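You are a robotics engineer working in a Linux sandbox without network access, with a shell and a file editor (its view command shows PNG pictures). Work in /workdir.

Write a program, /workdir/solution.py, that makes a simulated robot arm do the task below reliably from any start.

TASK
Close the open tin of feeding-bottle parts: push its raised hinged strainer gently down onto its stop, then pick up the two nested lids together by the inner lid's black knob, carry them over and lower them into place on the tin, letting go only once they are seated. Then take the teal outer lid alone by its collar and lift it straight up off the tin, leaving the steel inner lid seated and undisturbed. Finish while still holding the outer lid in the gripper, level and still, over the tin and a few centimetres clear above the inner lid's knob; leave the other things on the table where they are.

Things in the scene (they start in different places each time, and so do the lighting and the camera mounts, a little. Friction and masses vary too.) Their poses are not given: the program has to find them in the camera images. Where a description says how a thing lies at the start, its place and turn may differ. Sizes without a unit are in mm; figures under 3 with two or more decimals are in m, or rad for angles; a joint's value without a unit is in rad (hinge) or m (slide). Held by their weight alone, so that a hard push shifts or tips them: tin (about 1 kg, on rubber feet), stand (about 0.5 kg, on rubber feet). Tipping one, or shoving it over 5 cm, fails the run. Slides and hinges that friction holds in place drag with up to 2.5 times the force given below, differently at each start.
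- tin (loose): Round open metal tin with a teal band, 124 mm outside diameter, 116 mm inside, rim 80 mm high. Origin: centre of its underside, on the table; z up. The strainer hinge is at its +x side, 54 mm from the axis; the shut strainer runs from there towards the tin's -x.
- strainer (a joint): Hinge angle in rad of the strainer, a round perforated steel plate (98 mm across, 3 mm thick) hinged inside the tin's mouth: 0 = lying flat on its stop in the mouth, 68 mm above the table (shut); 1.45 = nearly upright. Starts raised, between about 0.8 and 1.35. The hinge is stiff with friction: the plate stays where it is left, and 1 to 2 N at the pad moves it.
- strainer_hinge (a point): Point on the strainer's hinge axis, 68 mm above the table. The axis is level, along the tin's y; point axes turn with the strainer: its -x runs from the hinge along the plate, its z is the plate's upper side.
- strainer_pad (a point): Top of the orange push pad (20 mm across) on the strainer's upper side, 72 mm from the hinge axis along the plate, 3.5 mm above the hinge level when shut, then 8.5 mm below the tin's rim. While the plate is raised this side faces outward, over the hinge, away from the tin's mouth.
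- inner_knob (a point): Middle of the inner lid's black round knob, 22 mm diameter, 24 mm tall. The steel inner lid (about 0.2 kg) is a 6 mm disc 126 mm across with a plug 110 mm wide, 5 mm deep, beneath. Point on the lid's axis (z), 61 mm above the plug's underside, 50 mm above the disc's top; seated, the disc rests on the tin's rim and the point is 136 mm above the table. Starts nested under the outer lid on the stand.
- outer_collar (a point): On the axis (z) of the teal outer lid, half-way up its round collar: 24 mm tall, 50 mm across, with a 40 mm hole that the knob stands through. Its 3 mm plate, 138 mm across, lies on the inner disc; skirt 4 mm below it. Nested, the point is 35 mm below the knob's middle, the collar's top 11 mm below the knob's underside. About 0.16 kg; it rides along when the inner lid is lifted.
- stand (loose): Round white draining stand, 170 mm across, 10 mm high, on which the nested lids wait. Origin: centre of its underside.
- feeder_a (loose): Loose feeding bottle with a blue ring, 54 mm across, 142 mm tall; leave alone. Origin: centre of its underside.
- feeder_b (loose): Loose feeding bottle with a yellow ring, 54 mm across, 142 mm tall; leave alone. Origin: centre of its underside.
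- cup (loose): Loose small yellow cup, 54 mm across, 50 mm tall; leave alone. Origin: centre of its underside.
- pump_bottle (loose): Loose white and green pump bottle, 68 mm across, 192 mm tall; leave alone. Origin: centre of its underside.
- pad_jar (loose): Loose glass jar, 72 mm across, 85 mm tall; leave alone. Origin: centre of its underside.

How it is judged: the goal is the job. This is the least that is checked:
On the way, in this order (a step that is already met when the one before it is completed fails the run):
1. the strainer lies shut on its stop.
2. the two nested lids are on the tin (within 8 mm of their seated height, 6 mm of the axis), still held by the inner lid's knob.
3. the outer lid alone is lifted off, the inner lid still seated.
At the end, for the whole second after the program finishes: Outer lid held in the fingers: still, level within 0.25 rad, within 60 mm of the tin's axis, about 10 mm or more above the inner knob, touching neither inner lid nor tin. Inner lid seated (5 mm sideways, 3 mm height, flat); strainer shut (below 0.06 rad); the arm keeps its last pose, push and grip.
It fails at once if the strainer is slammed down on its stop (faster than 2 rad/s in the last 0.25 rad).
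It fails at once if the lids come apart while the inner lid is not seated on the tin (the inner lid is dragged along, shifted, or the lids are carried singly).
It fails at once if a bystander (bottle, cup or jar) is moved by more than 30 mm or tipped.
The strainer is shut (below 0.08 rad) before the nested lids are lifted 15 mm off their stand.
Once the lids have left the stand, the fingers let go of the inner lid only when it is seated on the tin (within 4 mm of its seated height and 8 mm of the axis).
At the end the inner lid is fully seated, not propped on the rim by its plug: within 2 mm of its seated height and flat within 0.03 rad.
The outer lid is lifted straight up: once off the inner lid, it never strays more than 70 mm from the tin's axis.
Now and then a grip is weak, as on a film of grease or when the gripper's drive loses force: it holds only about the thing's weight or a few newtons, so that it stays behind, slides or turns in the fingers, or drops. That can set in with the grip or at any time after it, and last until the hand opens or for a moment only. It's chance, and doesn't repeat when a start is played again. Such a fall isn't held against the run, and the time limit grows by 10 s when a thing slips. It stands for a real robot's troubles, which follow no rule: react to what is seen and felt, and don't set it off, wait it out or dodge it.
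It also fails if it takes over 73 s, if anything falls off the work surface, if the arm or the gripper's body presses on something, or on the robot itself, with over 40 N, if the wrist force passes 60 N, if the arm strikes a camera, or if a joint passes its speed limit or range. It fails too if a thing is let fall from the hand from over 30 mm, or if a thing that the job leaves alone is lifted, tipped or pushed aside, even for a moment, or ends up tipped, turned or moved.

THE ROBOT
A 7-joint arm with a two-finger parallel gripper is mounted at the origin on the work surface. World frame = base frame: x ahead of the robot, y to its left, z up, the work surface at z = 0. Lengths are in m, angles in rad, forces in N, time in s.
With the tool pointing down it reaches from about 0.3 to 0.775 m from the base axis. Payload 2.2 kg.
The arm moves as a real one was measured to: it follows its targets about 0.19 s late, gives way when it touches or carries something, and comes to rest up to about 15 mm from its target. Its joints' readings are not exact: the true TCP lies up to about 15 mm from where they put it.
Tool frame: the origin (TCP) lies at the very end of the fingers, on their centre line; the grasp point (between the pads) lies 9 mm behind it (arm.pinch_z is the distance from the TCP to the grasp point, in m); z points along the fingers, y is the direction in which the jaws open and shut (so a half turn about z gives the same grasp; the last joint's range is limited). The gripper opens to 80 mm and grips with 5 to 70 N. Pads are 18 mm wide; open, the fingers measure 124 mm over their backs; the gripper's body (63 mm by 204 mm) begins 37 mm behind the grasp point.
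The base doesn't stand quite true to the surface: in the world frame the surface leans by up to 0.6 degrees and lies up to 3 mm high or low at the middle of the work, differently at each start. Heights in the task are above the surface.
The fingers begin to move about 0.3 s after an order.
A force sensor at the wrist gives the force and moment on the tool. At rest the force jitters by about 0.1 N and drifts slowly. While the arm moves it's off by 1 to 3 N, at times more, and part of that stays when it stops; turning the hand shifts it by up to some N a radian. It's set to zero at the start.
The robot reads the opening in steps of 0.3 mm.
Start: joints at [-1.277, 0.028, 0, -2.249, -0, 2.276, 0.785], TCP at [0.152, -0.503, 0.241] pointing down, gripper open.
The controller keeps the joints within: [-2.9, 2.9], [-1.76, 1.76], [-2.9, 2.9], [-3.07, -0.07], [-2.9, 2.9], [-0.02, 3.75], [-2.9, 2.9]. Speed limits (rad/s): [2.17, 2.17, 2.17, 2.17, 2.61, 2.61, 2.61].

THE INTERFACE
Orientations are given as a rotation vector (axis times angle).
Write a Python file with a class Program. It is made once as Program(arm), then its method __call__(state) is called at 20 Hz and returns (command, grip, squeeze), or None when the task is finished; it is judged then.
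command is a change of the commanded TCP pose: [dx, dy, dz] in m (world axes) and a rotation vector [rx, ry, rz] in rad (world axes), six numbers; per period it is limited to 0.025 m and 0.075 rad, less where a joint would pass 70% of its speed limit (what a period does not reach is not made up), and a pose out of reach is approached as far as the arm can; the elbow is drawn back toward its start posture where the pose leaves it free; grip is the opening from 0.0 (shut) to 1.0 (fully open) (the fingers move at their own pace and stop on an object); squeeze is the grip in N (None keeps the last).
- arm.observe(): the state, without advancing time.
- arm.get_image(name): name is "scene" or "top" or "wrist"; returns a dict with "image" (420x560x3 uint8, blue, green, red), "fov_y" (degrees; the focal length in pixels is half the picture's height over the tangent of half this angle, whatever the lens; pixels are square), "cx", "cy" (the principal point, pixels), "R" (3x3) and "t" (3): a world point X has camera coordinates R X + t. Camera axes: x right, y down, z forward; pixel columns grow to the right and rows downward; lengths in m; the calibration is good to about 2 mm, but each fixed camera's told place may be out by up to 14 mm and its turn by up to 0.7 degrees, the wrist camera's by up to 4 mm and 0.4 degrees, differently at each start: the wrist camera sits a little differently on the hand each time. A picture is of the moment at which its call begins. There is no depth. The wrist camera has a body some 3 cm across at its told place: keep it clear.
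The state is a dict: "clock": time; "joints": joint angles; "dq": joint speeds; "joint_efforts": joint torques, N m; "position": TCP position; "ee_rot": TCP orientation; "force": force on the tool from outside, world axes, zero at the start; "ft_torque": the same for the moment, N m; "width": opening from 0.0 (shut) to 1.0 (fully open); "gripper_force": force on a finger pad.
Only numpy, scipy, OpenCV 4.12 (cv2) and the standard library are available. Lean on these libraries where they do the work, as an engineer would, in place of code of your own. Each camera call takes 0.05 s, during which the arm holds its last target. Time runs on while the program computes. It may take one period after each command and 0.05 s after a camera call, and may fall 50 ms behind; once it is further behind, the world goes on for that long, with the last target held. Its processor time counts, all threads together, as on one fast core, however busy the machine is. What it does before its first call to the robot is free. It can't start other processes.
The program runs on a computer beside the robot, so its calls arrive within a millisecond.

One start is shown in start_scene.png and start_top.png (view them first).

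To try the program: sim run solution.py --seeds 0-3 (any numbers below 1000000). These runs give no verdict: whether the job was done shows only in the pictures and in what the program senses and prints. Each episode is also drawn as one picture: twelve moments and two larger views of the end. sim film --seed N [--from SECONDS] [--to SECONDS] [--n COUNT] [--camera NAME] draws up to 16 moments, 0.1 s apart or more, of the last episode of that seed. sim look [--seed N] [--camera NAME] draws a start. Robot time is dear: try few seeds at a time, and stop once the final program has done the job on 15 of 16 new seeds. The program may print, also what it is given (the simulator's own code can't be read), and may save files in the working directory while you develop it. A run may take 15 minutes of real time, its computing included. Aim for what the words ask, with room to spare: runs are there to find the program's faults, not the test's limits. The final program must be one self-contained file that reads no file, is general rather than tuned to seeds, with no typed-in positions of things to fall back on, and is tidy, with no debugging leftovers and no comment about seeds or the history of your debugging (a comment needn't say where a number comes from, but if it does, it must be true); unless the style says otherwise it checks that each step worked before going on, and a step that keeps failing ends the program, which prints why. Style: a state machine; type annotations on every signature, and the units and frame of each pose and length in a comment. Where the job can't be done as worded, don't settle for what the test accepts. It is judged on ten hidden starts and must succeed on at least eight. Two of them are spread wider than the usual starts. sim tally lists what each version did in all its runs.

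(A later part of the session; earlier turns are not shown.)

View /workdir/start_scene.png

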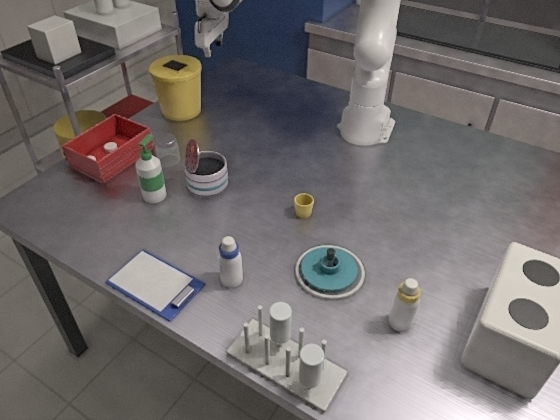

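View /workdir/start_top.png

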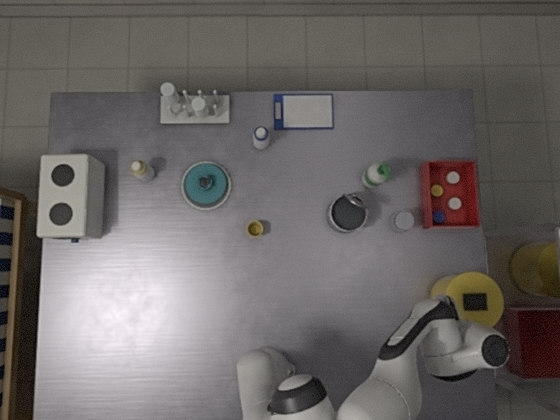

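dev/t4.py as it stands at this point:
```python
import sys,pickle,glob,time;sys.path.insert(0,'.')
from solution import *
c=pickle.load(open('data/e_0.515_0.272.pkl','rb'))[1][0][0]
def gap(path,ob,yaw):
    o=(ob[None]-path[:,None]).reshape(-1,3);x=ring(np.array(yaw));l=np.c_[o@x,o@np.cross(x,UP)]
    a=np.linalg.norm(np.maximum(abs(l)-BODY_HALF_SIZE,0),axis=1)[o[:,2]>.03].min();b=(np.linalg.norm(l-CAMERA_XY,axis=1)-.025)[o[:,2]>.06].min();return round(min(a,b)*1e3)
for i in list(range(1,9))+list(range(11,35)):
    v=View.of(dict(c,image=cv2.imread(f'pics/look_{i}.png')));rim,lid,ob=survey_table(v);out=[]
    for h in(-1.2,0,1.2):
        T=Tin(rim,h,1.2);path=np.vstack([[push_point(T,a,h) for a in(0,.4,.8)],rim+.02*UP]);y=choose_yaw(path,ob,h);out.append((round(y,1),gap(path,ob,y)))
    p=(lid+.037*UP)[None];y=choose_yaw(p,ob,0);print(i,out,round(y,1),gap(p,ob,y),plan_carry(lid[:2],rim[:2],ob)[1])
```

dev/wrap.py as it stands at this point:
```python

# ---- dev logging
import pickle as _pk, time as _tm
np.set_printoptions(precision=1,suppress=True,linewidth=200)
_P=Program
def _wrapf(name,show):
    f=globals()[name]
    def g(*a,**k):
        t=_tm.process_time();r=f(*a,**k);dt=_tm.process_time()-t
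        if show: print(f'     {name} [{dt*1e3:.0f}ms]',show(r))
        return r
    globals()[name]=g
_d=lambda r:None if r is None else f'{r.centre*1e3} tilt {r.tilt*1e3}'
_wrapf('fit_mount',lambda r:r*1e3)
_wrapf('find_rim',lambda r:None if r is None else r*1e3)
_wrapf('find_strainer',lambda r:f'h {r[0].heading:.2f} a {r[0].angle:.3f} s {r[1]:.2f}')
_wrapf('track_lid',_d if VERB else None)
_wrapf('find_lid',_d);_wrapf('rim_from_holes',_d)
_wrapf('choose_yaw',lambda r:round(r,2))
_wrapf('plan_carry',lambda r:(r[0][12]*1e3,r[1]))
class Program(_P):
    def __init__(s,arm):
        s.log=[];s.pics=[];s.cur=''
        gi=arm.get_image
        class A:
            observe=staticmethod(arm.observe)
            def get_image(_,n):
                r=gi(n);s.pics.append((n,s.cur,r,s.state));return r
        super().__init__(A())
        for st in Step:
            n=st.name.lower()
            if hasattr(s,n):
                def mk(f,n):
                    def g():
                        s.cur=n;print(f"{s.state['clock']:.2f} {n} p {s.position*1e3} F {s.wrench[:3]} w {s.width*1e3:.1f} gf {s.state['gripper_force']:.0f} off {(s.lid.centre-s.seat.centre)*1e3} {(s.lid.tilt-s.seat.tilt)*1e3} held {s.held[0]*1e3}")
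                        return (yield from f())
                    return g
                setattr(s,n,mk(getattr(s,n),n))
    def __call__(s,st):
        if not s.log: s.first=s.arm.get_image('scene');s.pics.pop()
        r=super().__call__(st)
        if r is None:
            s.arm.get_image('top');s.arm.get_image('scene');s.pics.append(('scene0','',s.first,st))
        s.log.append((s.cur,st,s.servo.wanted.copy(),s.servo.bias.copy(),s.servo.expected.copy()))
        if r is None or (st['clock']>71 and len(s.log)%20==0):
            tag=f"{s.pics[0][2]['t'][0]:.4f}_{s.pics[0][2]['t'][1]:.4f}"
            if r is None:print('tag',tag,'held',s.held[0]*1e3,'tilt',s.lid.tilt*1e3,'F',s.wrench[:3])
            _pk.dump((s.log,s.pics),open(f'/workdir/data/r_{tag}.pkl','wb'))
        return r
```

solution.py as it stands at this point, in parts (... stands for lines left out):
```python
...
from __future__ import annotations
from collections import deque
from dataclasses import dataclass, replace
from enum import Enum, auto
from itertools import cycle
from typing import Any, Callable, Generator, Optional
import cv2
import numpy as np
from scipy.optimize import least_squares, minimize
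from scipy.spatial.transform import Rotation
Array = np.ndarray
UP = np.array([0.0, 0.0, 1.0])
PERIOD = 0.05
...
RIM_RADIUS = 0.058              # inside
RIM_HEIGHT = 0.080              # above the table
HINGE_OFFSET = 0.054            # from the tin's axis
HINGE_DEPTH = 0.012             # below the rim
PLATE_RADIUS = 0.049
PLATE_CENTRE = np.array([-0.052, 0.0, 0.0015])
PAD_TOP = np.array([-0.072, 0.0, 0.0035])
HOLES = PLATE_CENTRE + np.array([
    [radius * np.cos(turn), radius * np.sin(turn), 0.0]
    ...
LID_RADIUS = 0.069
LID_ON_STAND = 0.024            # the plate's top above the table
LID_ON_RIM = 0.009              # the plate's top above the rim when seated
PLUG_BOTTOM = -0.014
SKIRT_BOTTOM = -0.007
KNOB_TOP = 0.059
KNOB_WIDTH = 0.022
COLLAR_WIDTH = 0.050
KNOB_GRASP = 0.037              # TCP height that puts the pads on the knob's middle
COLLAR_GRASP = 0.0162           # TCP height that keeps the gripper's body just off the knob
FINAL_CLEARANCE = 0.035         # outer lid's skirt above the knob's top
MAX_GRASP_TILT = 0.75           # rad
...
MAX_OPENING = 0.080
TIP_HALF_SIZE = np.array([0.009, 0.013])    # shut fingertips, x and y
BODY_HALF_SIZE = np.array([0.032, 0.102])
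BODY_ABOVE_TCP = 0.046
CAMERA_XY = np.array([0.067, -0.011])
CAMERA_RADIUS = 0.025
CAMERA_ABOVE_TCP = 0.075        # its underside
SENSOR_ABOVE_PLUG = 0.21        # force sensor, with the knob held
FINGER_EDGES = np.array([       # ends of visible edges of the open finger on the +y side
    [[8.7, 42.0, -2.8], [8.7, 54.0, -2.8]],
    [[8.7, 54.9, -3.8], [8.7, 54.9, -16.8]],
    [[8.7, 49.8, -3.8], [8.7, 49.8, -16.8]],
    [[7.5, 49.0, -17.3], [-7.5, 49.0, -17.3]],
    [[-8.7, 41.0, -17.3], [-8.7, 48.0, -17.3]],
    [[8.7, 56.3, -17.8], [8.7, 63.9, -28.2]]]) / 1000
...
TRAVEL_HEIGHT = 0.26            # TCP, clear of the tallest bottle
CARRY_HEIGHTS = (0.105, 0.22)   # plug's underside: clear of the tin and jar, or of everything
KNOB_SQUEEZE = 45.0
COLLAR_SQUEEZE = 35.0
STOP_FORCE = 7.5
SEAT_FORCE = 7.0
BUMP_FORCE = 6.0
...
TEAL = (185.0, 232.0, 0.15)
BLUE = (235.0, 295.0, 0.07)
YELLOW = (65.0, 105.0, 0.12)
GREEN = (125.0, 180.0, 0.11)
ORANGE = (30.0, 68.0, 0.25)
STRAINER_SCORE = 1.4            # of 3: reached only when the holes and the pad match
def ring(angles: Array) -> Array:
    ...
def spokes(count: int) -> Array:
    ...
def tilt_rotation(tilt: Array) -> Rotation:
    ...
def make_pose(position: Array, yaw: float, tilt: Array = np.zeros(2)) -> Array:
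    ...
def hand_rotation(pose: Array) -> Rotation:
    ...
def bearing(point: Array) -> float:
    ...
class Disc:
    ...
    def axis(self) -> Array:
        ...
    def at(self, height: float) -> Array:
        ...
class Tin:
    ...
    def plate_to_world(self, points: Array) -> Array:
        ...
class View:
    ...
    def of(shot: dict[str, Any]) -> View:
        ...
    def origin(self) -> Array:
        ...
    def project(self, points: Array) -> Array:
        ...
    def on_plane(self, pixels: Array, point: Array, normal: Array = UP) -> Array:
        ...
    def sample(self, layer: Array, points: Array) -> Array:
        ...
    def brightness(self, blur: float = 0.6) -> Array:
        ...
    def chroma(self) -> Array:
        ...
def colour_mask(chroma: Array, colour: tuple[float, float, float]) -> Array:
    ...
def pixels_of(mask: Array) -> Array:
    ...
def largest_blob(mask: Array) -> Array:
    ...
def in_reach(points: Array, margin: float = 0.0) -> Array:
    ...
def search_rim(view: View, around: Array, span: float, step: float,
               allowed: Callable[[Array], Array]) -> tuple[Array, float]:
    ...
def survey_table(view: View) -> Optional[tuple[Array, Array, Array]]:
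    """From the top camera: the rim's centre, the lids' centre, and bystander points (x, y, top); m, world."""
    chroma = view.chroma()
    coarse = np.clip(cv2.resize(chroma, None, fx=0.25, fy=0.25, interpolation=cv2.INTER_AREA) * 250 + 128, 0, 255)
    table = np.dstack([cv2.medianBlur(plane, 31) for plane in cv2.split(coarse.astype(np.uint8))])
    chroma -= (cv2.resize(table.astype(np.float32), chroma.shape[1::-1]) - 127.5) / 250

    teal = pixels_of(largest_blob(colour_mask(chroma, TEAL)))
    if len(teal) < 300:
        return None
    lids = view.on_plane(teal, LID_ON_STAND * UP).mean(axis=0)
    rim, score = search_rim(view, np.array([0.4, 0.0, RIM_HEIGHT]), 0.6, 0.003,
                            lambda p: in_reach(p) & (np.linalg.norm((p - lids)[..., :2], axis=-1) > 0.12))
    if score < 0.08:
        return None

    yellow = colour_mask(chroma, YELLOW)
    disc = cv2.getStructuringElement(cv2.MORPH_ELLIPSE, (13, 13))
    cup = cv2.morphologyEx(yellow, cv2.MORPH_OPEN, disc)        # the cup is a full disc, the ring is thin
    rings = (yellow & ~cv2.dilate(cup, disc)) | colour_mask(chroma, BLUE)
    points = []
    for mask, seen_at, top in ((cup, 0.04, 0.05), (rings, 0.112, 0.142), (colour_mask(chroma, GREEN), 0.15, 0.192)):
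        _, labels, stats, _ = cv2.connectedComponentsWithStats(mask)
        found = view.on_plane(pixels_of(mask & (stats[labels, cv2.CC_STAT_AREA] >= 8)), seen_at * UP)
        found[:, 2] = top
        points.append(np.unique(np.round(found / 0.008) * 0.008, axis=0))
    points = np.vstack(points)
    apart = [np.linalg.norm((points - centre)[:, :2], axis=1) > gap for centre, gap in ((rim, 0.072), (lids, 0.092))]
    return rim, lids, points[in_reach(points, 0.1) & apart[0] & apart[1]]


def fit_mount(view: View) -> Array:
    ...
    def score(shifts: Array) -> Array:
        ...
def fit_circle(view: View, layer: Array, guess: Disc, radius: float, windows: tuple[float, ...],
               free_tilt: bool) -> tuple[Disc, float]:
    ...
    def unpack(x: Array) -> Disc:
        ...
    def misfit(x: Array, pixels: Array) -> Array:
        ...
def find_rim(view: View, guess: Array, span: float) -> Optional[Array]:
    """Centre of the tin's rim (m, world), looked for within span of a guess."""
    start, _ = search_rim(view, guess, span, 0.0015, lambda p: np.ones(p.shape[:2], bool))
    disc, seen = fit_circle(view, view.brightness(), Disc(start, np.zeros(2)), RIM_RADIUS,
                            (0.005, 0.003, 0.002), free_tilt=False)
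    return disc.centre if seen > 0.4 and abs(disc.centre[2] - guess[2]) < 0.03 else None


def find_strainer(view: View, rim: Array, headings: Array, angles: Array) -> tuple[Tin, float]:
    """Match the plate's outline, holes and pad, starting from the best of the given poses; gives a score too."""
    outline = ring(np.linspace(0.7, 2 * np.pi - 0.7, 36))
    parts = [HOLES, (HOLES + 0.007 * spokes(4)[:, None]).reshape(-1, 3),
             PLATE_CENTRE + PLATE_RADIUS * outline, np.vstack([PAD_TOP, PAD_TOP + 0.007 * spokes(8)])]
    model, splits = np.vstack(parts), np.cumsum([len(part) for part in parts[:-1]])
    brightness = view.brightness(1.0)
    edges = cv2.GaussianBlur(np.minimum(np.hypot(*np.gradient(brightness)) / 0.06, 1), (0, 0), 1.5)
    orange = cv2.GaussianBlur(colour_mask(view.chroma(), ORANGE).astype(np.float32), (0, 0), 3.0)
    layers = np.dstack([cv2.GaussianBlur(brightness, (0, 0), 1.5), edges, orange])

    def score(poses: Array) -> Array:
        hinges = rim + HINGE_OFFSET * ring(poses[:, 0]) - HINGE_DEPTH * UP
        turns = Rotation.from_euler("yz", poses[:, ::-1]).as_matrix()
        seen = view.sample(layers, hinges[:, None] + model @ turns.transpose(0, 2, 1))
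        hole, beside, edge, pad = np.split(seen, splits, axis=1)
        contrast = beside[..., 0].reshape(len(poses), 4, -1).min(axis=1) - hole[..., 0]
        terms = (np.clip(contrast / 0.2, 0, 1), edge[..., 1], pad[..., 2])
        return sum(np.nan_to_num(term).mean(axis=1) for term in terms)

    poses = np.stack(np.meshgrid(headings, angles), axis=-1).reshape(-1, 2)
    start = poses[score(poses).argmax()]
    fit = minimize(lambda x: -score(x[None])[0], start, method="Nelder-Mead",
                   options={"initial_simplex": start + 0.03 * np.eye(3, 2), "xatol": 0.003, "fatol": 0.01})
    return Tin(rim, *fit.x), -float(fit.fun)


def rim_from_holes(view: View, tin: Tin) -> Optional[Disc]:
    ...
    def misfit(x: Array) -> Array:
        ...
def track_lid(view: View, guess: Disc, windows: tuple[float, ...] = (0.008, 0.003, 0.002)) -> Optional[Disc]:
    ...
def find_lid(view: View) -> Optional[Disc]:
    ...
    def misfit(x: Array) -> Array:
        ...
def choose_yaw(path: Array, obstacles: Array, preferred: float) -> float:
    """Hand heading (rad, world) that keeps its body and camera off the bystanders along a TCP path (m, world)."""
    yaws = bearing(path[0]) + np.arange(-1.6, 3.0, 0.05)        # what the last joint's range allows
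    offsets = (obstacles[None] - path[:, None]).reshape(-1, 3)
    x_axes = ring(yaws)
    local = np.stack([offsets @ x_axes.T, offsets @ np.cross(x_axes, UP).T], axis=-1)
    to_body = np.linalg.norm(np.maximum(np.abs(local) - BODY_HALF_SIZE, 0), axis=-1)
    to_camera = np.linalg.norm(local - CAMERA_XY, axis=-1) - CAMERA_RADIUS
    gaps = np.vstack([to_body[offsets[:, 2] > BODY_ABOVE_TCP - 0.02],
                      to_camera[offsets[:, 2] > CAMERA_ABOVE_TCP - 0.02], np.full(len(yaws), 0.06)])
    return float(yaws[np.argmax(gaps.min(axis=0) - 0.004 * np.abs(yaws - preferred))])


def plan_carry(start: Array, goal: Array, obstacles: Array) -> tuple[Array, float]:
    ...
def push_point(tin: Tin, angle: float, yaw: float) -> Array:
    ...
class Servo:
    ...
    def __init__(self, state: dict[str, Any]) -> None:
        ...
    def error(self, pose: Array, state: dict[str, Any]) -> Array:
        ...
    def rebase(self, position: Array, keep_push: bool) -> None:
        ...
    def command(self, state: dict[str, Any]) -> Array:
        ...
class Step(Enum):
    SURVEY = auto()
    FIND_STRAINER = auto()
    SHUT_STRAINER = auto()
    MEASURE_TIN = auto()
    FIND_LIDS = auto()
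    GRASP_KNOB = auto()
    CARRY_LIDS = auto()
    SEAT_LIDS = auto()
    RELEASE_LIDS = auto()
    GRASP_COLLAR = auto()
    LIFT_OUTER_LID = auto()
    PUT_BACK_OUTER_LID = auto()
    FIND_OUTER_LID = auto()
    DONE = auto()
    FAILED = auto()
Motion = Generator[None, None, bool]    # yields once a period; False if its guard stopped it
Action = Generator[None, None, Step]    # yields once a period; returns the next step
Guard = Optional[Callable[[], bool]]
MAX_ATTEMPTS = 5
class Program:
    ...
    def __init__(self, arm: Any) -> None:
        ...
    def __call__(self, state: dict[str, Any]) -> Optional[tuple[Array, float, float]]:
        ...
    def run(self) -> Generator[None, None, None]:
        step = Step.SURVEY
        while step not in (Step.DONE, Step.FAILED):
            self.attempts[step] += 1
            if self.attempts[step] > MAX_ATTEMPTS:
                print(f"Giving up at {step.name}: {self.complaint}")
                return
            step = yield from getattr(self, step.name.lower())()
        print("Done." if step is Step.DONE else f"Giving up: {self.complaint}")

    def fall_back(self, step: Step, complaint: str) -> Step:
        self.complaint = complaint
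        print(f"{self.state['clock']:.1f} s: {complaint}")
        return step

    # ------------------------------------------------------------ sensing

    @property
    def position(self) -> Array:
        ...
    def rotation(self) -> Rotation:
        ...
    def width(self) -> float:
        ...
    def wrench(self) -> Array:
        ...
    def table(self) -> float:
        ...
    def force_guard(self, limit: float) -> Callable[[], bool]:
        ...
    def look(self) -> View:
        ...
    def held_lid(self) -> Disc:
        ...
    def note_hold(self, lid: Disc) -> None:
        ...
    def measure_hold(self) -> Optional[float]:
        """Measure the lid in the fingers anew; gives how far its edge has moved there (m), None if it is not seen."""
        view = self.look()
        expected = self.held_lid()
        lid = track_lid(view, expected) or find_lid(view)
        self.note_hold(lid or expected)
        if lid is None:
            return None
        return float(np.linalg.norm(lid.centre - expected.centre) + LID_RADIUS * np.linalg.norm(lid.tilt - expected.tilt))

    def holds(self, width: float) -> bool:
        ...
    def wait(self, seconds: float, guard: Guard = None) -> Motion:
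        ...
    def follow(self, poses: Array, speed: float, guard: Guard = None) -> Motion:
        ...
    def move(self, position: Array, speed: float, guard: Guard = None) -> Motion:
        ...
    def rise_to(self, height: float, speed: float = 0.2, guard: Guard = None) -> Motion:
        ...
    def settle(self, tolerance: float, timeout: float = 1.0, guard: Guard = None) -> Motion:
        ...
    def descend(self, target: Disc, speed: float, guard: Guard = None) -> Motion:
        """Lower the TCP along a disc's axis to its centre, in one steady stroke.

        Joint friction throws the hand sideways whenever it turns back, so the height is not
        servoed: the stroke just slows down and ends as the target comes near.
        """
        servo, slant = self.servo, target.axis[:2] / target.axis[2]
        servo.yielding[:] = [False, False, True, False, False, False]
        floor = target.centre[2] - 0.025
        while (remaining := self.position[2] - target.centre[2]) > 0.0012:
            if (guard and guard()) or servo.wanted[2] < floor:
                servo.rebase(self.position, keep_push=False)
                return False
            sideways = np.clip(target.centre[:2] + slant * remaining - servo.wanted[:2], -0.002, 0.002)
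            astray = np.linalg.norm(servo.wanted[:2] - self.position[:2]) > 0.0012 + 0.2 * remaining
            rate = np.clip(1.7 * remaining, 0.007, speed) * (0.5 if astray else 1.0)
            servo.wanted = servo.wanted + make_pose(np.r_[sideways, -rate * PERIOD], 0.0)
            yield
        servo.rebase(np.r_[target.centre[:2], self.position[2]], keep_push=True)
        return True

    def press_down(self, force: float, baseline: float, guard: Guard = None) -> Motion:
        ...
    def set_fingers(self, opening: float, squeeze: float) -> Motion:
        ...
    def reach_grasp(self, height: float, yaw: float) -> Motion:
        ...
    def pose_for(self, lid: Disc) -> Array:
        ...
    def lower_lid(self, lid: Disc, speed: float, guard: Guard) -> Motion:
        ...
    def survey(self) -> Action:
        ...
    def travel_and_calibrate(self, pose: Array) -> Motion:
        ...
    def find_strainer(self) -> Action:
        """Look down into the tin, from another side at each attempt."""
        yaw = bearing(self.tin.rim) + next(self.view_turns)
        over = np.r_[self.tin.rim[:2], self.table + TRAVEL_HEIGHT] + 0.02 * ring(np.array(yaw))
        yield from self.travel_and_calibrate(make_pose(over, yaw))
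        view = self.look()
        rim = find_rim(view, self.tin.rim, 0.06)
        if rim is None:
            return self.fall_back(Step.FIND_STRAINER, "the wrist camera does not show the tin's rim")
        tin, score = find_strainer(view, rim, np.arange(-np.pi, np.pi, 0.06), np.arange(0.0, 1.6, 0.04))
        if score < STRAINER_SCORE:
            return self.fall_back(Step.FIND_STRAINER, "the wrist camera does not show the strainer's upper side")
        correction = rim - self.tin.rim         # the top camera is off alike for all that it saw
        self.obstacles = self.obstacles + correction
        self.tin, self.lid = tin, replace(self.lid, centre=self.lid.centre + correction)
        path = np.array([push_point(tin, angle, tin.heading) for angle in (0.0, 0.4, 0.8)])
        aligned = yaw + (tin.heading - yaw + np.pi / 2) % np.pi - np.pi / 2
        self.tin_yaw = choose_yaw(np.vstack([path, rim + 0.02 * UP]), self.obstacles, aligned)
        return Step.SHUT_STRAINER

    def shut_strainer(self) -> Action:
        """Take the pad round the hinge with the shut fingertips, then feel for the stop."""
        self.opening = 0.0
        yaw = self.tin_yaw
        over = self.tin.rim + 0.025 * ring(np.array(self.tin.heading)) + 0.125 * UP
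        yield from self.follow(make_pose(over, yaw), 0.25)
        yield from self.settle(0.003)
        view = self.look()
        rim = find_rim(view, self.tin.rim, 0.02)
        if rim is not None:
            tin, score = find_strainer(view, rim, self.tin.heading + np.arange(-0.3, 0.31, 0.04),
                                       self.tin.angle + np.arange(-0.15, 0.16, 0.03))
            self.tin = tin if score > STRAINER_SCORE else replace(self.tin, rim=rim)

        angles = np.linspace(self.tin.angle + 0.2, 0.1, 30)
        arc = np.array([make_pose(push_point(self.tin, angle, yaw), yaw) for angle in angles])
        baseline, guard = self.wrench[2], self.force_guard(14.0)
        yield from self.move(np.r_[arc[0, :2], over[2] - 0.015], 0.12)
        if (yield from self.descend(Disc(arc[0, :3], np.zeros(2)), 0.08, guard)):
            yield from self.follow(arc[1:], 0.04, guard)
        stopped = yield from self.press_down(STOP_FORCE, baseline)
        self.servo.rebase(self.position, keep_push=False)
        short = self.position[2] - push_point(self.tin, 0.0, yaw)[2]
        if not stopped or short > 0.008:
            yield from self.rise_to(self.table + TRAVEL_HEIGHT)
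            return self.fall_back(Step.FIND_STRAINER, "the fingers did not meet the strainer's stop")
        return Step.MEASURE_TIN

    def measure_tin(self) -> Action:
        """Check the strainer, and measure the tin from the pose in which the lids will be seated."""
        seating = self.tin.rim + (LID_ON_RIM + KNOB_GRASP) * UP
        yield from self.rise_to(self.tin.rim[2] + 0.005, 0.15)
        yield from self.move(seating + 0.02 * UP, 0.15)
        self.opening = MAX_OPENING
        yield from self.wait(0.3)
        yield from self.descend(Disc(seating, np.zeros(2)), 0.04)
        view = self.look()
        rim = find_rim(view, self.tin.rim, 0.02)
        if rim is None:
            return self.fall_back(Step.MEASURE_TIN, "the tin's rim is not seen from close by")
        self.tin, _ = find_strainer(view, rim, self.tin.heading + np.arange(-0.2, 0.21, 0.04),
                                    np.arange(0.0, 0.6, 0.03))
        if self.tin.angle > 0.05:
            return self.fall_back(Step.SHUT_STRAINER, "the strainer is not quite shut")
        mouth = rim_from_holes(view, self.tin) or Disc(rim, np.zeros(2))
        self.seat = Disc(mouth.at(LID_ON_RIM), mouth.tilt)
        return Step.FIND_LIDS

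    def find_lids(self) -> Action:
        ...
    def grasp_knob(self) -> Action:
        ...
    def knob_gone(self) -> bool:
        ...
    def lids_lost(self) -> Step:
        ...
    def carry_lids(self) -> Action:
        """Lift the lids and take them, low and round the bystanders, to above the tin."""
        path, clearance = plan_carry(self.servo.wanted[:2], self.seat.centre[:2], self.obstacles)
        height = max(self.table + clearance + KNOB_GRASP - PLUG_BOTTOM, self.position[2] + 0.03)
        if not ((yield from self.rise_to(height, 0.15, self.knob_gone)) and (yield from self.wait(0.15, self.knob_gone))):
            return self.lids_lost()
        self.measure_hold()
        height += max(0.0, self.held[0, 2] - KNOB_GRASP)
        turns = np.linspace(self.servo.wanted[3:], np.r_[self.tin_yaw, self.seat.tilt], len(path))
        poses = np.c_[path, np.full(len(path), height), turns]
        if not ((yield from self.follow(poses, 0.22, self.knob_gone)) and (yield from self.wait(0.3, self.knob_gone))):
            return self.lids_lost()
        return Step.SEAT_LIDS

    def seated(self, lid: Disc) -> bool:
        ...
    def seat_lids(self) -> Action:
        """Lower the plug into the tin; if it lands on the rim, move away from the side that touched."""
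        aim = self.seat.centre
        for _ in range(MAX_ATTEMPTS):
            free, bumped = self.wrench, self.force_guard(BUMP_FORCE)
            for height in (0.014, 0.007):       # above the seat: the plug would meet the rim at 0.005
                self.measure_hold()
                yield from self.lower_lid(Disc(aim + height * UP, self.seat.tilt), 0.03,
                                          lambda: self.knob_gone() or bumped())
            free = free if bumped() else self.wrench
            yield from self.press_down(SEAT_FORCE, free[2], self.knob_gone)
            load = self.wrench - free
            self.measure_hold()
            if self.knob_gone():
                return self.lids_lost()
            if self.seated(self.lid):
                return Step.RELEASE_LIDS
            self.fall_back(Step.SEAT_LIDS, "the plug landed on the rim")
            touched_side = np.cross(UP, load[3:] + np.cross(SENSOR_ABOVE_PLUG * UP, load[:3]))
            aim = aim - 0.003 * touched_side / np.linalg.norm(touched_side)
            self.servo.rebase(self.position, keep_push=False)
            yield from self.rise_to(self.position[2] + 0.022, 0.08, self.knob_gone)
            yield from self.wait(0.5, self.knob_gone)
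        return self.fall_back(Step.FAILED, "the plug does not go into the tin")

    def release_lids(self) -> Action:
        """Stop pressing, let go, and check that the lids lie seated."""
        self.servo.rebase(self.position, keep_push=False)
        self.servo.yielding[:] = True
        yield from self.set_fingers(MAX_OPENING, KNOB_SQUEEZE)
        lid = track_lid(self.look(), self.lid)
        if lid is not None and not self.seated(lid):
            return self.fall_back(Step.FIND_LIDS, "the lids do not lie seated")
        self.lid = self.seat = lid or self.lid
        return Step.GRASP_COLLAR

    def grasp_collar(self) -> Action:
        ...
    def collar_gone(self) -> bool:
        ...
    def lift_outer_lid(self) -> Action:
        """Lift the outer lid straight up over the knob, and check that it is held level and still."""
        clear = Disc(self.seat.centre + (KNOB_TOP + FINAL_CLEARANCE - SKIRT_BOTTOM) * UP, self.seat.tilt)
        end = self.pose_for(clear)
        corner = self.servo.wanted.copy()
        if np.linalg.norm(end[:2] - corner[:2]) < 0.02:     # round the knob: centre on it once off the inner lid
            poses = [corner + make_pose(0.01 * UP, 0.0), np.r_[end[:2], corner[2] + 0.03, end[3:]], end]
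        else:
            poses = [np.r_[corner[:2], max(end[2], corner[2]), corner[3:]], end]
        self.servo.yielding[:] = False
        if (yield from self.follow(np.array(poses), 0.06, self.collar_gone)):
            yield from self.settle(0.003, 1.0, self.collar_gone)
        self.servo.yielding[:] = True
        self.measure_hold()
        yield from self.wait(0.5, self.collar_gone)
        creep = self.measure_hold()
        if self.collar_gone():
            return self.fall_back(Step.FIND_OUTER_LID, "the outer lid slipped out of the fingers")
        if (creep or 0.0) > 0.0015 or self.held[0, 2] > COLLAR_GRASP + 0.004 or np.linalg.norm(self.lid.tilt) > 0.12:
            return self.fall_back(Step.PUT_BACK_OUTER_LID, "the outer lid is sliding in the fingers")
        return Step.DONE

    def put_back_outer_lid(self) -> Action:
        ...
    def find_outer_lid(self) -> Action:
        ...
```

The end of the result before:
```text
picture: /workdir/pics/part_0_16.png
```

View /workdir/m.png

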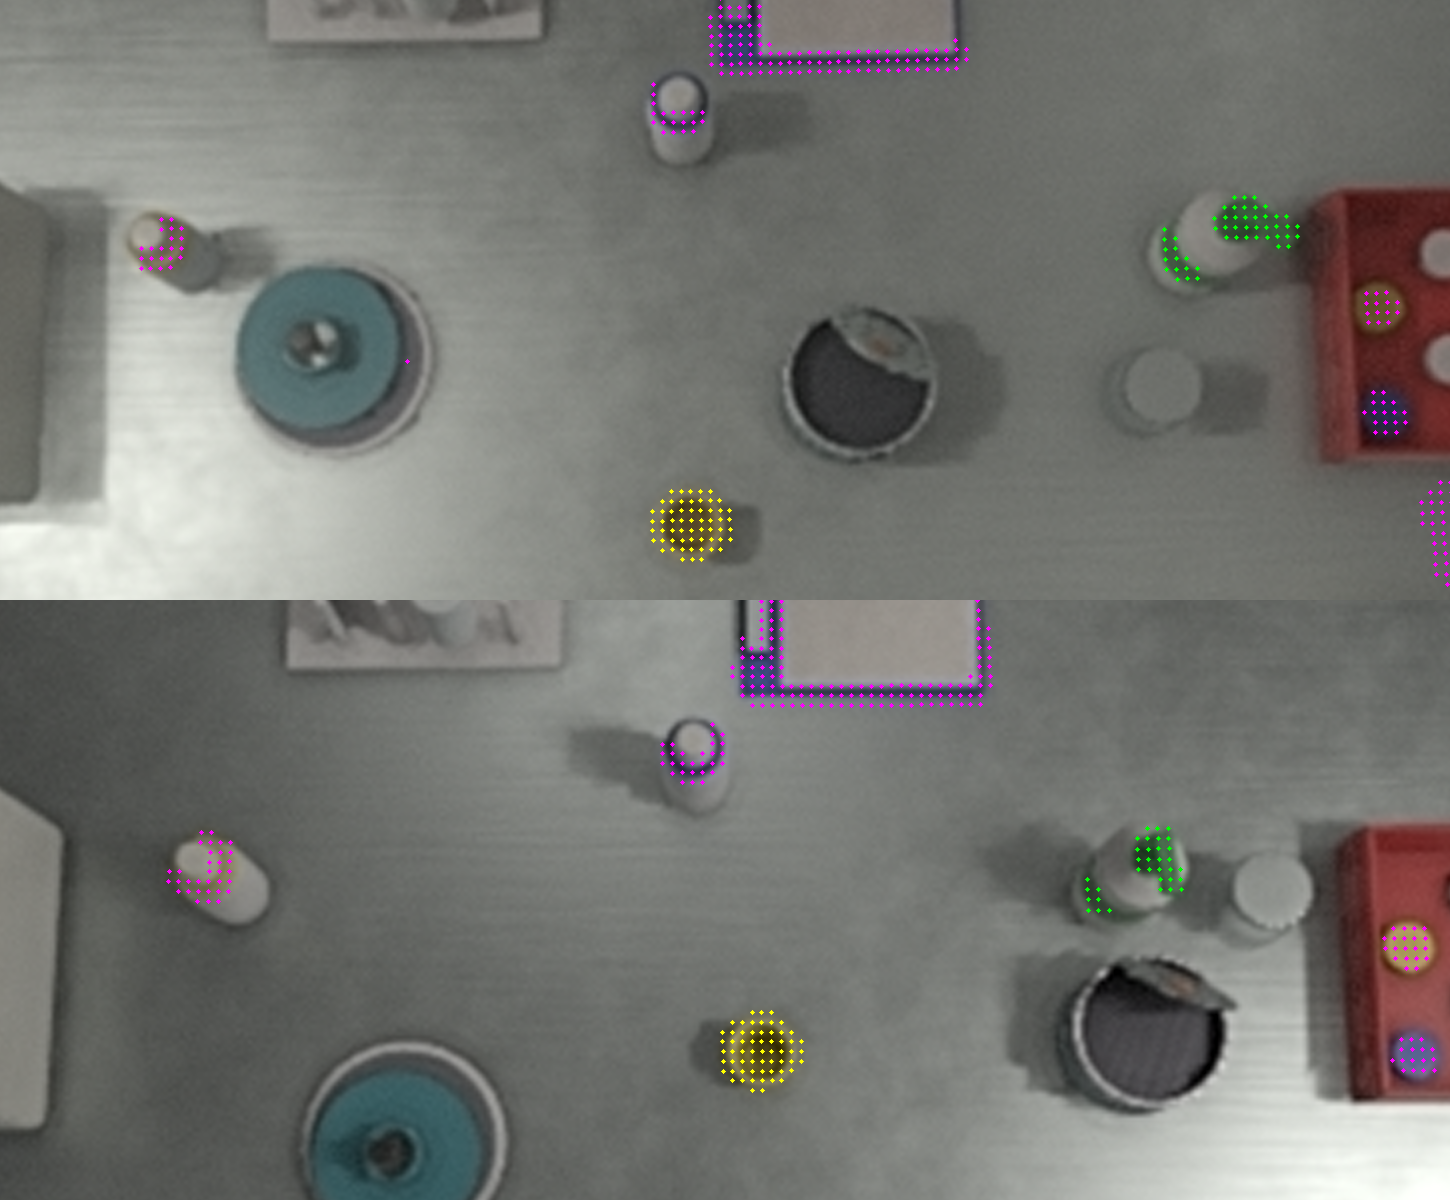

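```bash
cd /workdir; python3 - <<'E'
s=open('solution.py').read()
def rep(a,b):
    global s
    assert s.count(a)==1,a
    s=s.replace(a,b)
rep("""    rings = (yellow & ~cv2.dilate(cup, disc)) | colour_mask(chroma, BLUE)
""","""    blue = colour_mask(chroma, BLUE)
    cv2.fillConvexPoly(blue, view.project(lids + 0.095 * spokes(24)).astype(np.int32), 0)   # the stand is bluish
    rings = (yellow & ~cv2.dilate(cup, disc)) | blue
""")
rep("""    apart = [np.linalg.norm((points - centre)[:, :2], axis=1) > gap for centre, gap in ((rim, 0.072), (lids, 0.092))]
    return rim, lids, points[in_reach(points, 0.1) & apart[0] & apart[1]]""","""    apart = np.linalg.norm(points[:, None, :2] - [rim[:2], lids[:2]], axis=-1).min(axis=1) > LID_RADIUS
    return rim, lids, points[in_reach(points, 0.1) & apart]""")
rep("""    offsets = (obstacles[None] - path[:, None]).reshape(-1, 3)
""","""    offsets = (obstacles[None] - path[:, None]).reshape(-1, 3)
    offsets = offsets[np.linalg.norm(offsets[:, :2], axis=1) < 0.2]
""")
rep("""    gaps = np.vstack([to_body[offsets[:, 2] > BODY_ABOVE_TCP - 0.02],
                      to_camera[offsets[:, 2] > CAMERA_ABOVE_TCP - 0.02], np.full(len(yaws), 0.06)])
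    return float(yaws[np.argmax(gaps.min(axis=0) - 0.004 * np.abs(yaws - preferred))])""",
"""    gaps = np.vstack([beside + 2 * np.maximum(underside - 0.008 - offsets[:, 2:], 0)    # passing over counts too
                      for beside, underside in ((to_body, BODY_ABOVE_TCP), (to_camera, CAMERA_ABOVE_TCP))])
    return float(yaws[np.argmax(gaps.min(axis=0, initial=0.06) - 0.004 * np.abs(yaws - preferred))])""")
rep("for angle in (0.0, 0.4, 0.8)])","for angle in np.linspace(0.0, tin.angle + 0.2, 8)])")
rep("floor = target.centre[2] - 0.025","floor = target.centre[2] - 0.04")
rep("self.seat.tilt), 0.03,","self.seat.tilt), 0.06,")
rep("""        self.lid = self.seat = lid or self.lid
""","""        self.lid = lid or self.lid
        offset = 1000 * (self.lid.centre - self.seat.centre)
        print(f"Lids seated {np.linalg.norm(offset[:2]):.1f} mm off the tin's axis, {offset[2]:+.1f} mm in height.")
        self.seat = self.lid
""")
rep("""        return Step.DONE

""","""        clearance = self.lid.at(SKIRT_BOTTOM)[2] - self.seat.at(KNOB_TOP)[2]
        print(f"Outer lid held {1000 * clearance:.0f} mm above the knob, tilted {lean:.3f} rad.")
        return Step.DONE

""")
rep("""        if (creep or 0.0) > 0.0015 or self.held[0, 2] > COLLAR_GRASP + 0.004 or np.linalg.norm(self.lid.tilt) > 0.12:""",
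"""        lean = np.linalg.norm(self.lid.tilt - self.seat.tilt)
        if (creep or 0.0) > 0.0015 or self.held[0, 2] > COLLAR_GRASP + 0.004 or lean > 0.12:""")
rep("""        return float(np.linalg.norm(lid.centre - expected.centre) + LID_RADIUS * np.linalg.norm(lid.tilt - expected.tilt))""",
"""        turn = np.linalg.norm(lid.tilt - expected.tilt)
        return float(np.linalg.norm(lid.centre - expected.centre) + LID_RADIUS * turn)""")
rep("""        if not ((yield from self.rise_to(height, 0.15, self.knob_gone)) and (yield from self.wait(0.15, self.knob_gone))):
            return self.lids_lost()
        self.measure_hold()
""","""        yield from self.rise_to(height, 0.15, self.knob_gone)
        yield from self.wait(0.15, self.knob_gone)
        self.measure_hold()
        if self.knob_gone():
            return self.lids_lost()
""")
rep("""        if not ((yield from self.follow(poses, 0.22, self.knob_gone)) and (yield from self.wait(0.3, self.knob_gone))):
            return self.lids_lost()
        return Step.SEAT_LIDS""","""        yield from self.follow(poses, 0.22, self.knob_gone)
        yield from self.wait(0.3, self.knob_gone)
        return self.lids_lost() if self.knob_gone() else Step.SEAT_LIDS""")
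rep("""    def fall_back(self, step: Step, complaint: str) -> Step:
        self.complaint = complaint
        print(f"{self.state['clock']:.1f} s: {complaint}")
        return step""","""    def complain(self, complaint: str) -> None:
        self.complaint = complaint
        print(f"{self.state['clock']:.1f} s: {complaint}")

    def fall_back(self, step: Step, complaint: str) -> Step:
        self.complain(complaint)
        return step""")
rep('self.fall_back(Step.SEAT_LIDS, "the plug landed on the rim")','self.complain("the plug landed on the rim")')
rep("""        step = Step.SURVEY
""","""        steps = {Step.SURVEY: self.survey, Step.FIND_STRAINER: self.find_strainer,
                 Step.SHUT_STRAINER: self.shut_strainer, Step.MEASURE_TIN: self.measure_tin,
                 Step.FIND_LIDS: self.find_lids, Step.GRASP_KNOB: self.grasp_knob,
                 Step.CARRY_LIDS: self.carry_lids, Step.SEAT_LIDS: self.seat_lids,
                 Step.RELEASE_LIDS: self.release_lids, Step.GRASP_COLLAR: self.grasp_collar,
                 Step.LIFT_OUTER_LID: self.lift_outer_lid, Step.PUT_BACK_OUTER_LID: self.put_back_outer_lid,
                 Step.FIND_OUTER_LID: self.find_outer_lid}
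        step = Step.SURVEY
""")
rep("getattr(self, step.name.lower())()","steps[step]()")
s=s.replace("def find_strainer(view","def fit_strainer(view").replace("= find_strainer(view","= fit_strainer(view")
s=s.replace("\n                                       self.tin.angle + np","\n                                      self.tin.angle + np").replace("\n                                    np.arange(0.0, 0.6","\n                                   np.arange(0.0, 0.6")
open('solution.py','w').write(s)
E
sed -i "s/_wrapf('find_strainer'/_wrapf('fit_strainer'/" dev/wrap.py; python3 dev/t4.py | awk '{print}' | sed -n '2p;5p;7p;14p;17p;22p;28p;30p'; awk 'length>120' solution.py; sed -n '1,75p;355,680p' solution.py
```

```text
2 [(1.6, 62), (1.5, 65), (1.6, 62)] 0.5 59 0.105
5 [(0.4, 56), (2.3, 63), (2.3, 61)] -0.0 61 0.105
7 [(0.2, 52), (2.5, 62), (2.5, 61)] -0.0 192 0.105
16 [(-1.2, 125), (0.0, 131), (1.2, 138)] 1.7 51 0.105
19 [(-2.3, 14), (-2.3, 14), (0.8, 13)] 0.0 157 0.105
24 [(0.9, 55), (0.9, 62), (1.0, 58)] 0.4 50 0.105
30 [(3.3, 50), (1.3, 51), (1.4, 49)] -0.0 88 0.105
32 [(2.3, 37), (2.1, 41), (2.4, 45)] 0.0 177 0.105
    for radius, turns in ((0.03735, range(-120, 121, 30)), (0.018, (-120, -60, 60, 120))) for turn in np.radians(turns)])
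"""Shut the tin's strainer, seat the nested lids on the tin, then lift off the outer lid.

Lengths are in m, angles in rad, forces in N and times in s. "World" is the base frame as the
joint readings give it. Things are measured with the wrist camera from close to the pose in
which they are handled, so that the readings' errors cancel. "Tool" is the frame at the TCP.
"""
from __future__ import annotations

from collections import deque
from dataclasses import dataclass, replace
from enum import Enum, auto
from itertools import cycle
from typing import Any, Callable, Generator, Optional

import cv2
import numpy as np
from scipy.optimize import least_squares, minimize
from scipy.spatial.transform import Rotation

Array = np.ndarray
UP = np.array([0.0, 0.0, 1.0])
PERIOD = 0.05

# Tin and strainer (m). The plate's frame lies on the hinge axis, -x along the plate, z its upper side.
RIM_RADIUS = 0.058              # inside
RIM_HEIGHT = 0.080              # above the table
HINGE_OFFSET = 0.054            # from the tin's axis
HINGE_DEPTH = 0.012             # below the rim
PLATE_RADIUS = 0.049
PLATE_CENTRE = np.array([-0.052, 0.0, 0.0015])
PAD_TOP = np.array([-0.072, 0.0, 0.0035])
HOLES = PLATE_CENTRE + np.array([
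    [radius * np.cos(turn), radius * np.sin(turn), 0.0]
    for radius, turns in ((0.03735, range(-120, 121, 30)), (0.018, (-120, -60, 60, 120))) for turn in np.radians(turns)])

# Lids (m). Heights are along their axis, above the top of the outer lid's plate.
LID_RADIUS = 0.069
LID_ON_STAND = 0.024            # the plate's top above the table
LID_ON_RIM = 0.009              # the plate's top above the rim when seated
PLUG_BOTTOM = -0.014
SKIRT_BOTTOM = -0.007
KNOB_TOP = 0.059
KNOB_WIDTH = 0.022
COLLAR_WIDTH = 0.050
KNOB_GRASP = 0.037              # TCP height that puts the pads on the knob's middle
COLLAR_GRASP = 0.0162           # TCP height that keeps the gripper's body just off the knob
FINAL_CLEARANCE = 0.035         # outer lid's skirt above the knob's top
MAX_GRASP_TILT = 0.75           # rad

# Gripper (m, tool frame).
MAX_OPENING = 0.080
TIP_HALF_SIZE = np.array([0.009, 0.013])    # shut fingertips, x and y
BODY_HALF_SIZE = np.array([0.032, 0.102])
BODY_ABOVE_TCP = 0.046
CAMERA_XY = np.array([0.067, -0.011])
CAMERA_RADIUS = 0.025
CAMERA_ABOVE_TCP = 0.075        # its underside
SENSOR_ABOVE_PLUG = 0.21        # force sensor, with the knob held
FINGER_EDGES = np.array([       # ends of visible edges of the open finger on the +y side
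    [[8.7, 42.0, -2.8], [8.7, 54.0, -2.8]],
    [[8.7, 54.9, -3.8], [8.7, 54.9, -16.8]],
    [[8.7, 49.8, -3.8], [8.7, 49.8, -16.8]],
    [[7.5, 49.0, -17.3], [-7.5, 49.0, -17.3]],
    [[-8.7, 41.0, -17.3], [-8.7, 48.0, -17.3]],
    [[8.7, 56.3, -17.8], [8.7, 63.9, -28.2]]]) / 1000

# Heights above the table (m) and forces (N).
TRAVEL_HEIGHT = 0.26            # TCP, clear of the tallest bottle
CARRY_HEIGHTS = (0.105, 0.22)   # plug's underside: clear of the tin and jar, or of everything
KNOB_SQUEEZE = 45.0
COLLAR_SQUEEZE = 35.0
STOP_FORCE = 7.5
SEAT_FORCE = 7.0
BUMP_FORCE = 6.0



def track_lid(view: View, guess: Disc, windows: tuple[float, ...] = (0.008, 0.003, 0.002)) -> Optional[Disc]:
    """The top of the outer lid's plate, fitted from a nearby guess."""
    red_green = cv2.GaussianBlur(view.image[..., 2].astype(np.float32) - view.image[..., 1], (0, 0), 0.8)
    disc, seen = fit_circle(view, red_green, guess, LID_RADIUS, windows, free_tilt=True)
    return disc if seen > 0.45 else None


def find_lid(view: View) -> Optional[Disc]:
    """The top of the outer lid's plate, wherever it lies in the picture."""
    teal = largest_blob(cv2.morphologyEx(colour_mask(view.chroma(), TEAL), cv2.MORPH_OPEN, np.ones((5, 5))))
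    if teal.sum() < 2000:
        return None
    contour = max(cv2.findContours(teal, cv2.RETR_EXTERNAL, cv2.CHAIN_APPROX_NONE)[0], key=len)
    middle, sizes, _ = cv2.fitEllipse(contour)
    ray = view.R.T @ np.r_[(np.array(middle) - view.principal) / view.focal, 1.0]
    centre = view.origin + ray * view.focal * 2 * LID_RADIUS / max(sizes)
    border = contour[::4, 0].astype(float)

    def misfit(x: Array) -> Array:
        disc = Disc(x[:3], x[3:])
        return np.linalg.norm(view.on_plane(border, disc.centre, disc.axis) - disc.centre, axis=1) - LID_RADIUS

    # An ellipse fits two tilts: the true one has the knob, which is not teal, standing on it.
    best, best_cost = None, np.inf
    for tilt in np.vstack([np.zeros(2), 0.5 * spokes(4)[:, :2]]):
        fit = least_squares(misfit, np.r_[centre, tilt], loss="cauchy", f_scale=0.002, x_scale="jac",
                            max_nfev=20, ftol=1e-3)
        disc = Disc(fit.x[:3], fit.x[3:])
        knob = view.sample(teal.astype(np.float32), disc.at(KNOB_TOP) + 0.007 * spokes(12)[None])
        cost = np.nan_to_num(knob, nan=1.0).mean() + np.minimum(np.abs(fit.fun), 0.003).mean() / 0.001
        cost += 0.3 * np.linalg.norm(disc.tilt)
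        if cost < best_cost:
            best, best_cost = disc, cost
    return track_lid(view, best, (0.005, 0.002))


# ---------------------------------------------------------------- planning

def choose_yaw(path: Array, obstacles: Array, preferred: float) -> float:
    """Hand heading (rad, world) that keeps its body and camera off the bystanders along a TCP path (m, world)."""
    yaws = bearing(path[0]) + np.arange(-1.6, 3.0, 0.05)        # what the last joint's range allows
    offsets = (obstacles[None] - path[:, None]).reshape(-1, 3)
    offsets = offsets[np.linalg.norm(offsets[:, :2], axis=1) < 0.2]
    x_axes = ring(yaws)
    local = np.stack([offsets @ x_axes.T, offsets @ np.cross(x_axes, UP).T], axis=-1)
    to_body = np.linalg.norm(np.maximum(np.abs(local) - BODY_HALF_SIZE, 0), axis=-1)
    to_camera = np.linalg.norm(local - CAMERA_XY, axis=-1) - CAMERA_RADIUS
    gaps = np.vstack([beside + 2 * np.maximum(underside - 0.008 - offsets[:, 2:], 0)    # passing over counts too
                      for beside, underside in ((to_body, BODY_ABOVE_TCP), (to_camera, CAMERA_ABOVE_TCP))])
    return float(yaws[np.argmax(gaps.min(axis=0, initial=0.06) - 0.004 * np.abs(yaws - preferred))])


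def plan_carry(start: Array, goal: Array, obstacles: Array) -> tuple[Array, float]:
    """Points (m, world xy) of a bowed path round the bystanders, and the plug's height above the table (m)."""
    share = np.linspace(0, 1, 25)[:, None]
    sideways = np.array([start[1] - goal[1], goal[0] - start[0]])
    sideways /= np.linalg.norm(sideways) + 1e-9
    straight = start + share * (goal - start)
    best, best_cost = (straight, CARRY_HEIGHTS[1]), np.inf
    for bow in np.arange(-0.2, 0.201, 0.02):
        path = straight + 4 * share * (1 - share) * bow * sideways
        gaps = np.linalg.norm(path[:, None] - obstacles[:, :2], axis=-1) - LID_RADIUS
        tall = gaps[:, obstacles[:, 2] > 0.08].min(axis=1, initial=0.05)
        low = gaps[:, obstacles[:, 2] <= 0.08].min(axis=1, initial=0.01)
        if tall.min() < min(tall[0], tall[-1], 0.04) - 0.003 or not in_reach(path[3:-3], -0.04).all():
            continue
        cost = 0.05 * abs(bow) - low.mean() - 2 * tall.mean()
        if cost < best_cost:
            best, best_cost = (path, CARRY_HEIGHTS[0]), cost
    return best


def push_point(tin: Tin, angle: float, yaw: float) -> Array:
    """TCP position (m, world) at which the shut fingertips' leading edge holds the plate at an angle.

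    While the plate is steep the contact slides toward the hinge, so its friction steadies the tin.
    """
    raised = max(tin.angle, 0.3)
    beyond_middle = np.interp(angle, [0.0, 0.35 * raised, raised, raised + 0.2], [0.001, -0.004, 0.006, 0.009])
    contact = PAD_TOP - [beyond_middle, 0.0, 0.0]
    outward = ring(np.array(tin.heading))
    lead = TIP_HALF_SIZE @ np.abs(ring(np.array(yaw - tin.heading))[:2])
    return replace(tin, angle=angle).plate_to_world(contact) + outward * lead * np.clip(0.4 + angle, 0.0, 1.0)


# ---------------------------------------------------------------- control

class Servo:
    """Turns a wanted hand pose into commands, and integrates away the arm's sag and friction."""

    def __init__(self, state: dict[str, Any]) -> None:
        self.sent_position = np.array(state["position"])                    # m, world
        self.sent_rotation = Rotation.from_rotvec(state["ee_rot"])
        self.wanted = make_pose(self.sent_position, bearing(self.sent_rotation.apply([1.0, 0.0, 0.0])))
        self.expected = self.wanted.copy()      # where an arm that only lags would be
        self.delayed = deque([self.wanted] * 3, maxlen=3)
        self.bias = np.zeros(6)                 # m and rad (rotation vector), world
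        self.yielding = np.zeros(6, bool)       # axes that are left to give way to a contact

    def error(self, pose: Array, state: dict[str, Any]) -> Array:
        """Shift (m) and rotation vector (rad), world, from the hand to a pose."""
        turn = hand_rotation(pose) * Rotation.from_rotvec(state["ee_rot"]).inv()
        return np.r_[pose[:3] - state["position"], turn.as_rotvec()]

    def rebase(self, position: Array, keep_push: bool) -> None:
        """Want the TCP at a position (m, world) from now on, with the command as it is or with no push left in it."""
        self.bias = self.bias + np.r_[self.wanted[:3] - position, np.zeros(3)] if keep_push else np.zeros(6)
        self.wanted = self.expected = np.r_[position, self.wanted[3:]]
        self.delayed.extend([self.wanted] * 3)

    def command(self, state: dict[str, Any]) -> Array:
        self.delayed.append(self.wanted)
        advance = 0.33 * (self.delayed[0] - self.expected)
        self.expected = self.expected + advance
        fast = np.linalg.norm(advance[:3]) > 0.005 or np.linalg.norm(advance[3:]) > 0.02
        limit = np.repeat([0.006, 0.02], 3)
        correction = (0.03 if fast else 0.15) * np.clip(self.error(self.expected, state), -limit, limit)
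        self.bias = np.clip(self.bias + correction * ~self.yielding, -7 * limit, 7 * limit)

        shift = self.wanted[:3] + self.bias[:3] - self.sent_position
        rotation = Rotation.from_rotvec(self.bias[3:]) * hand_rotation(self.wanted)
        turn = (rotation * self.sent_rotation.inv()).as_rotvec()
        shift /= max(1.0, np.linalg.norm(shift) / 0.024)
        turn /= max(1.0, np.linalg.norm(turn) / 0.072)
        self.sent_position = self.sent_position + shift
        self.sent_rotation = Rotation.from_rotvec(turn) * self.sent_rotation
        return np.r_[shift, turn]


class Step(Enum):
    SURVEY = auto()
    FIND_STRAINER = auto()
    SHUT_STRAINER = auto()
    MEASURE_TIN = auto()
    FIND_LIDS = auto()
    GRASP_KNOB = auto()
    CARRY_LIDS = auto()
    SEAT_LIDS = auto()
    RELEASE_LIDS = auto()
    GRASP_COLLAR = auto()
    LIFT_OUTER_LID = auto()
    PUT_BACK_OUTER_LID = auto()
    FIND_OUTER_LID = auto()
    DONE = auto()
    FAILED = auto()


Motion = Generator[None, None, bool]    # yields once a period; False if its guard stopped it
Action = Generator[None, None, Step]    # yields once a period; returns the next step
Guard = Optional[Callable[[], bool]]
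MAX_ATTEMPTS = 5


class Program:
    """The state machine. Each step is a generator that checks its result and names the next step."""

    def __init__(self, arm: Any) -> None:
        self.arm = arm
        self.state: dict[str, Any] = arm.observe()
        self.servo = Servo(self.state)
        self.opening = MAX_OPENING              # m
        self.squeeze = KNOB_SQUEEZE
        self.forces: deque[Array] = deque(maxlen=3)     # force and moment, world
        self.mount: Optional[Array] = None      # camera's true place less its told one; m, tool
        self.tin = Tin(np.zeros(3), 0.0, 0.0)
        self.lid = Disc(np.zeros(3), np.zeros(2))       # top of the outer lid's plate
        self.seat = self.lid                            # the same with the lids seated
        self.obstacles = np.empty((0, 3))       # x, y and top of bystander points; m, world
        self.tin_yaw = 0.0                      # hand heading for all work at the tin; rad, world
        self.held = np.zeros((2, 3))            # the held lid's centre (m) and axis, tool
        self.view_turns = cycle((0.0, -1.4, 1.4, 2.9))  # hand headings for looks into the tin; rad, from radial
        self.attempts = dict.fromkeys(Step, 0)
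        self.complaint = ""
        self.machine = self.run()

    def __call__(self, state: dict[str, Any]) -> Optional[tuple[Array, float, float]]:
        self.state = state
        self.forces.append(np.r_[state["force"], state["ft_torque"]])
        try:
            next(self.machine)
        except StopIteration:
            return None
        return self.servo.command(state), self.opening / MAX_OPENING, self.squeeze

    def run(self) -> Generator[None, None, None]:
        steps = {Step.SURVEY: self.survey, Step.FIND_STRAINER: self.find_strainer,
                 Step.SHUT_STRAINER: self.shut_strainer, Step.MEASURE_TIN: self.measure_tin,
                 Step.FIND_LIDS: self.find_lids, Step.GRASP_KNOB: self.grasp_knob,
                 Step.CARRY_LIDS: self.carry_lids, Step.SEAT_LIDS: self.seat_lids,
                 Step.RELEASE_LIDS: self.release_lids, Step.GRASP_COLLAR: self.grasp_collar,
                 Step.LIFT_OUTER_LID: self.lift_outer_lid, Step.PUT_BACK_OUTER_LID: self.put_back_outer_lid,
                 Step.FIND_OUTER_LID: self.find_outer_lid}
        step = Step.SURVEY
        while step not in (Step.DONE, Step.FAILED):
            self.attempts[step] += 1
            if self.attempts[step] > MAX_ATTEMPTS:
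                print(f"Giving up at {step.name}: {self.complaint}")
                return
            step = yield from steps[step]()
        print("Done." if step is Step.DONE else f"Giving up: {self.complaint}")

    def complain(self, complaint: str) -> None:
        self.complaint = complaint
        print(f"{self.state['clock']:.1f} s: {complaint}")

    def fall_back(self, step: Step, complaint: str) -> Step:
        self.complain(complaint)
        return step

    # ------------------------------------------------------------ sensing

    @property
    def position(self) -> Array:
        return np.array(self.state["position"])

    @property
    def rotation(self) -> Rotation:
        return Rotation.from_rotvec(self.state["ee_rot"])

    @property
    def width(self) -> float:
        return self.state["width"] * MAX_OPENING

    @property
    def wrench(self) -> Array:
        return np.mean(self.forces, axis=0)

    @property
    def table(self) -> float:
        """Height of the table (m, world)."""
        return self.tin.rim[2] - RIM_HEIGHT

    def force_guard(self, limit: float) -> Callable[[], bool]:
        """A guard that trips when the force on the hand has changed by more than a limit from now."""
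        start = self.wrench[:3]
        return lambda: bool(np.linalg.norm(self.wrench[:3] - start) > limit)

    def look(self) -> View:
        """A wrist picture, corrected for the camera's true place on the hand."""
        self.state = self.arm.observe()
        view = View.of(self.arm.get_image("wrist"))
        if self.mount is None:
            return view
        return replace(view, t=view.t - view.R @ self.rotation.apply(self.mount))

    def held_lid(self) -> Disc:
        """Where the lid is now if it has not moved in the fingers."""
        centre, axis = self.rotation.apply(self.held)
        return Disc(self.position + centre, np.cross(UP, axis)[:2])

    def note_hold(self, lid: Disc) -> None:
        self.lid = lid
        self.held = self.rotation.inv().apply([lid.centre - self.position, lid.axis])

    def measure_hold(self) -> Optional[float]:
        """Measure the lid in the fingers anew; gives how far its edge has moved there (m), None if it is not seen."""
        view = self.look()
        expected = self.held_lid()
        lid = track_lid(view, expected) or find_lid(view)
        self.note_hold(lid or expected)
        if lid is None:
            return None
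        turn = np.linalg.norm(lid.tilt - expected.tilt)
        return float(np.linalg.norm(lid.centre - expected.centre) + LID_RADIUS * turn)

    def holds(self, width: float) -> bool:
        return abs(self.width - width) < 0.006 and self.state["gripper_force"] > 0.3

    # ------------------------------------------------------------ motion

    def wait(self, seconds: float, guard: Guard = None) -> Motion:
        for _ in range(round(seconds / PERIOD)):
            if guard and guard():
                return False
            yield
        return True

    def follow(self, poses: Array, speed: float, guard: Guard = None) -> Motion:
        """Move smoothly through hand poses, at no more than a TCP speed (m/s)."""
        poses = np.vstack([self.servo.wanted, poses])
        steps = np.diff(poses, axis=0)
        times = np.maximum(np.linalg.norm(steps[:, :3], axis=1) / speed, np.linalg.norm(steps[:, 3:], axis=1) / 1.3)
        times = np.r_[0.0, np.cumsum(times + 1e-6)]
        ramp = max(1, round(min(0.25 + speed, np.sqrt(times[-1] * (0.25 + speed))) / PERIOD))
        progress = np.cumsum(np.convolve(np.ones(int(np.ceil(times[-1] / PERIOD))), np.ones(ramp)))
        for time in progress / progress[-1] * times[-1]:
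            if guard and guard():
                self.servo.wanted = self.servo.expected.copy()
                return False
            self.servo.wanted = np.array([np.interp(time, times, column) for column in poses.T])
            yield
        return True

    def move(self, position: Array, speed: float, guard: Guard = None) -> Motion:
        """Move the TCP straight to a position (m, world) without turning the hand."""
        return (yield from self.follow(np.r_[position, self.servo.wanted[3:]], speed, guard))

    def rise_to(self, height: float, speed: float = 0.2, guard: Guard = None) -> Motion:
        """Raise the TCP straight up to at least a height (m, world)."""
        self.servo.yielding[:] = False
        wanted = self.servo.wanted
        return (yield from self.move(np.r_[wanted[:2], max(height, wanted[2])], speed, guard))

    def settle(self, tolerance: float, timeout: float = 1.0, guard: Guard = None) -> Motion:
        """Wait until the TCP rests within a tolerance (m) of where it is wanted, or for the timeout."""
        for _ in range(round(timeout / PERIOD)):
            before = self.position
            if guard and guard():
                return False
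            yield
            still = np.linalg.norm(self.position - before) < 0.25 * tolerance
            if still and np.linalg.norm(self.servo.wanted[:3] - self.position) < tolerance:
                break
        return True

    def descend(self, target: Disc, speed: float, guard: Guard = None) -> Motion:
        """Lower the TCP along a disc's axis to its centre, in one steady stroke.

        Joint friction throws the hand sideways whenever it turns back, so the height is not
        servoed: the stroke just slows down and ends as the target comes near.
        """
        servo, slant = self.servo, target.axis[:2] / target.axis[2]
        servo.yielding[:] = [False, False, True, False, False, False]
        floor = target.centre[2] - 0.04
```

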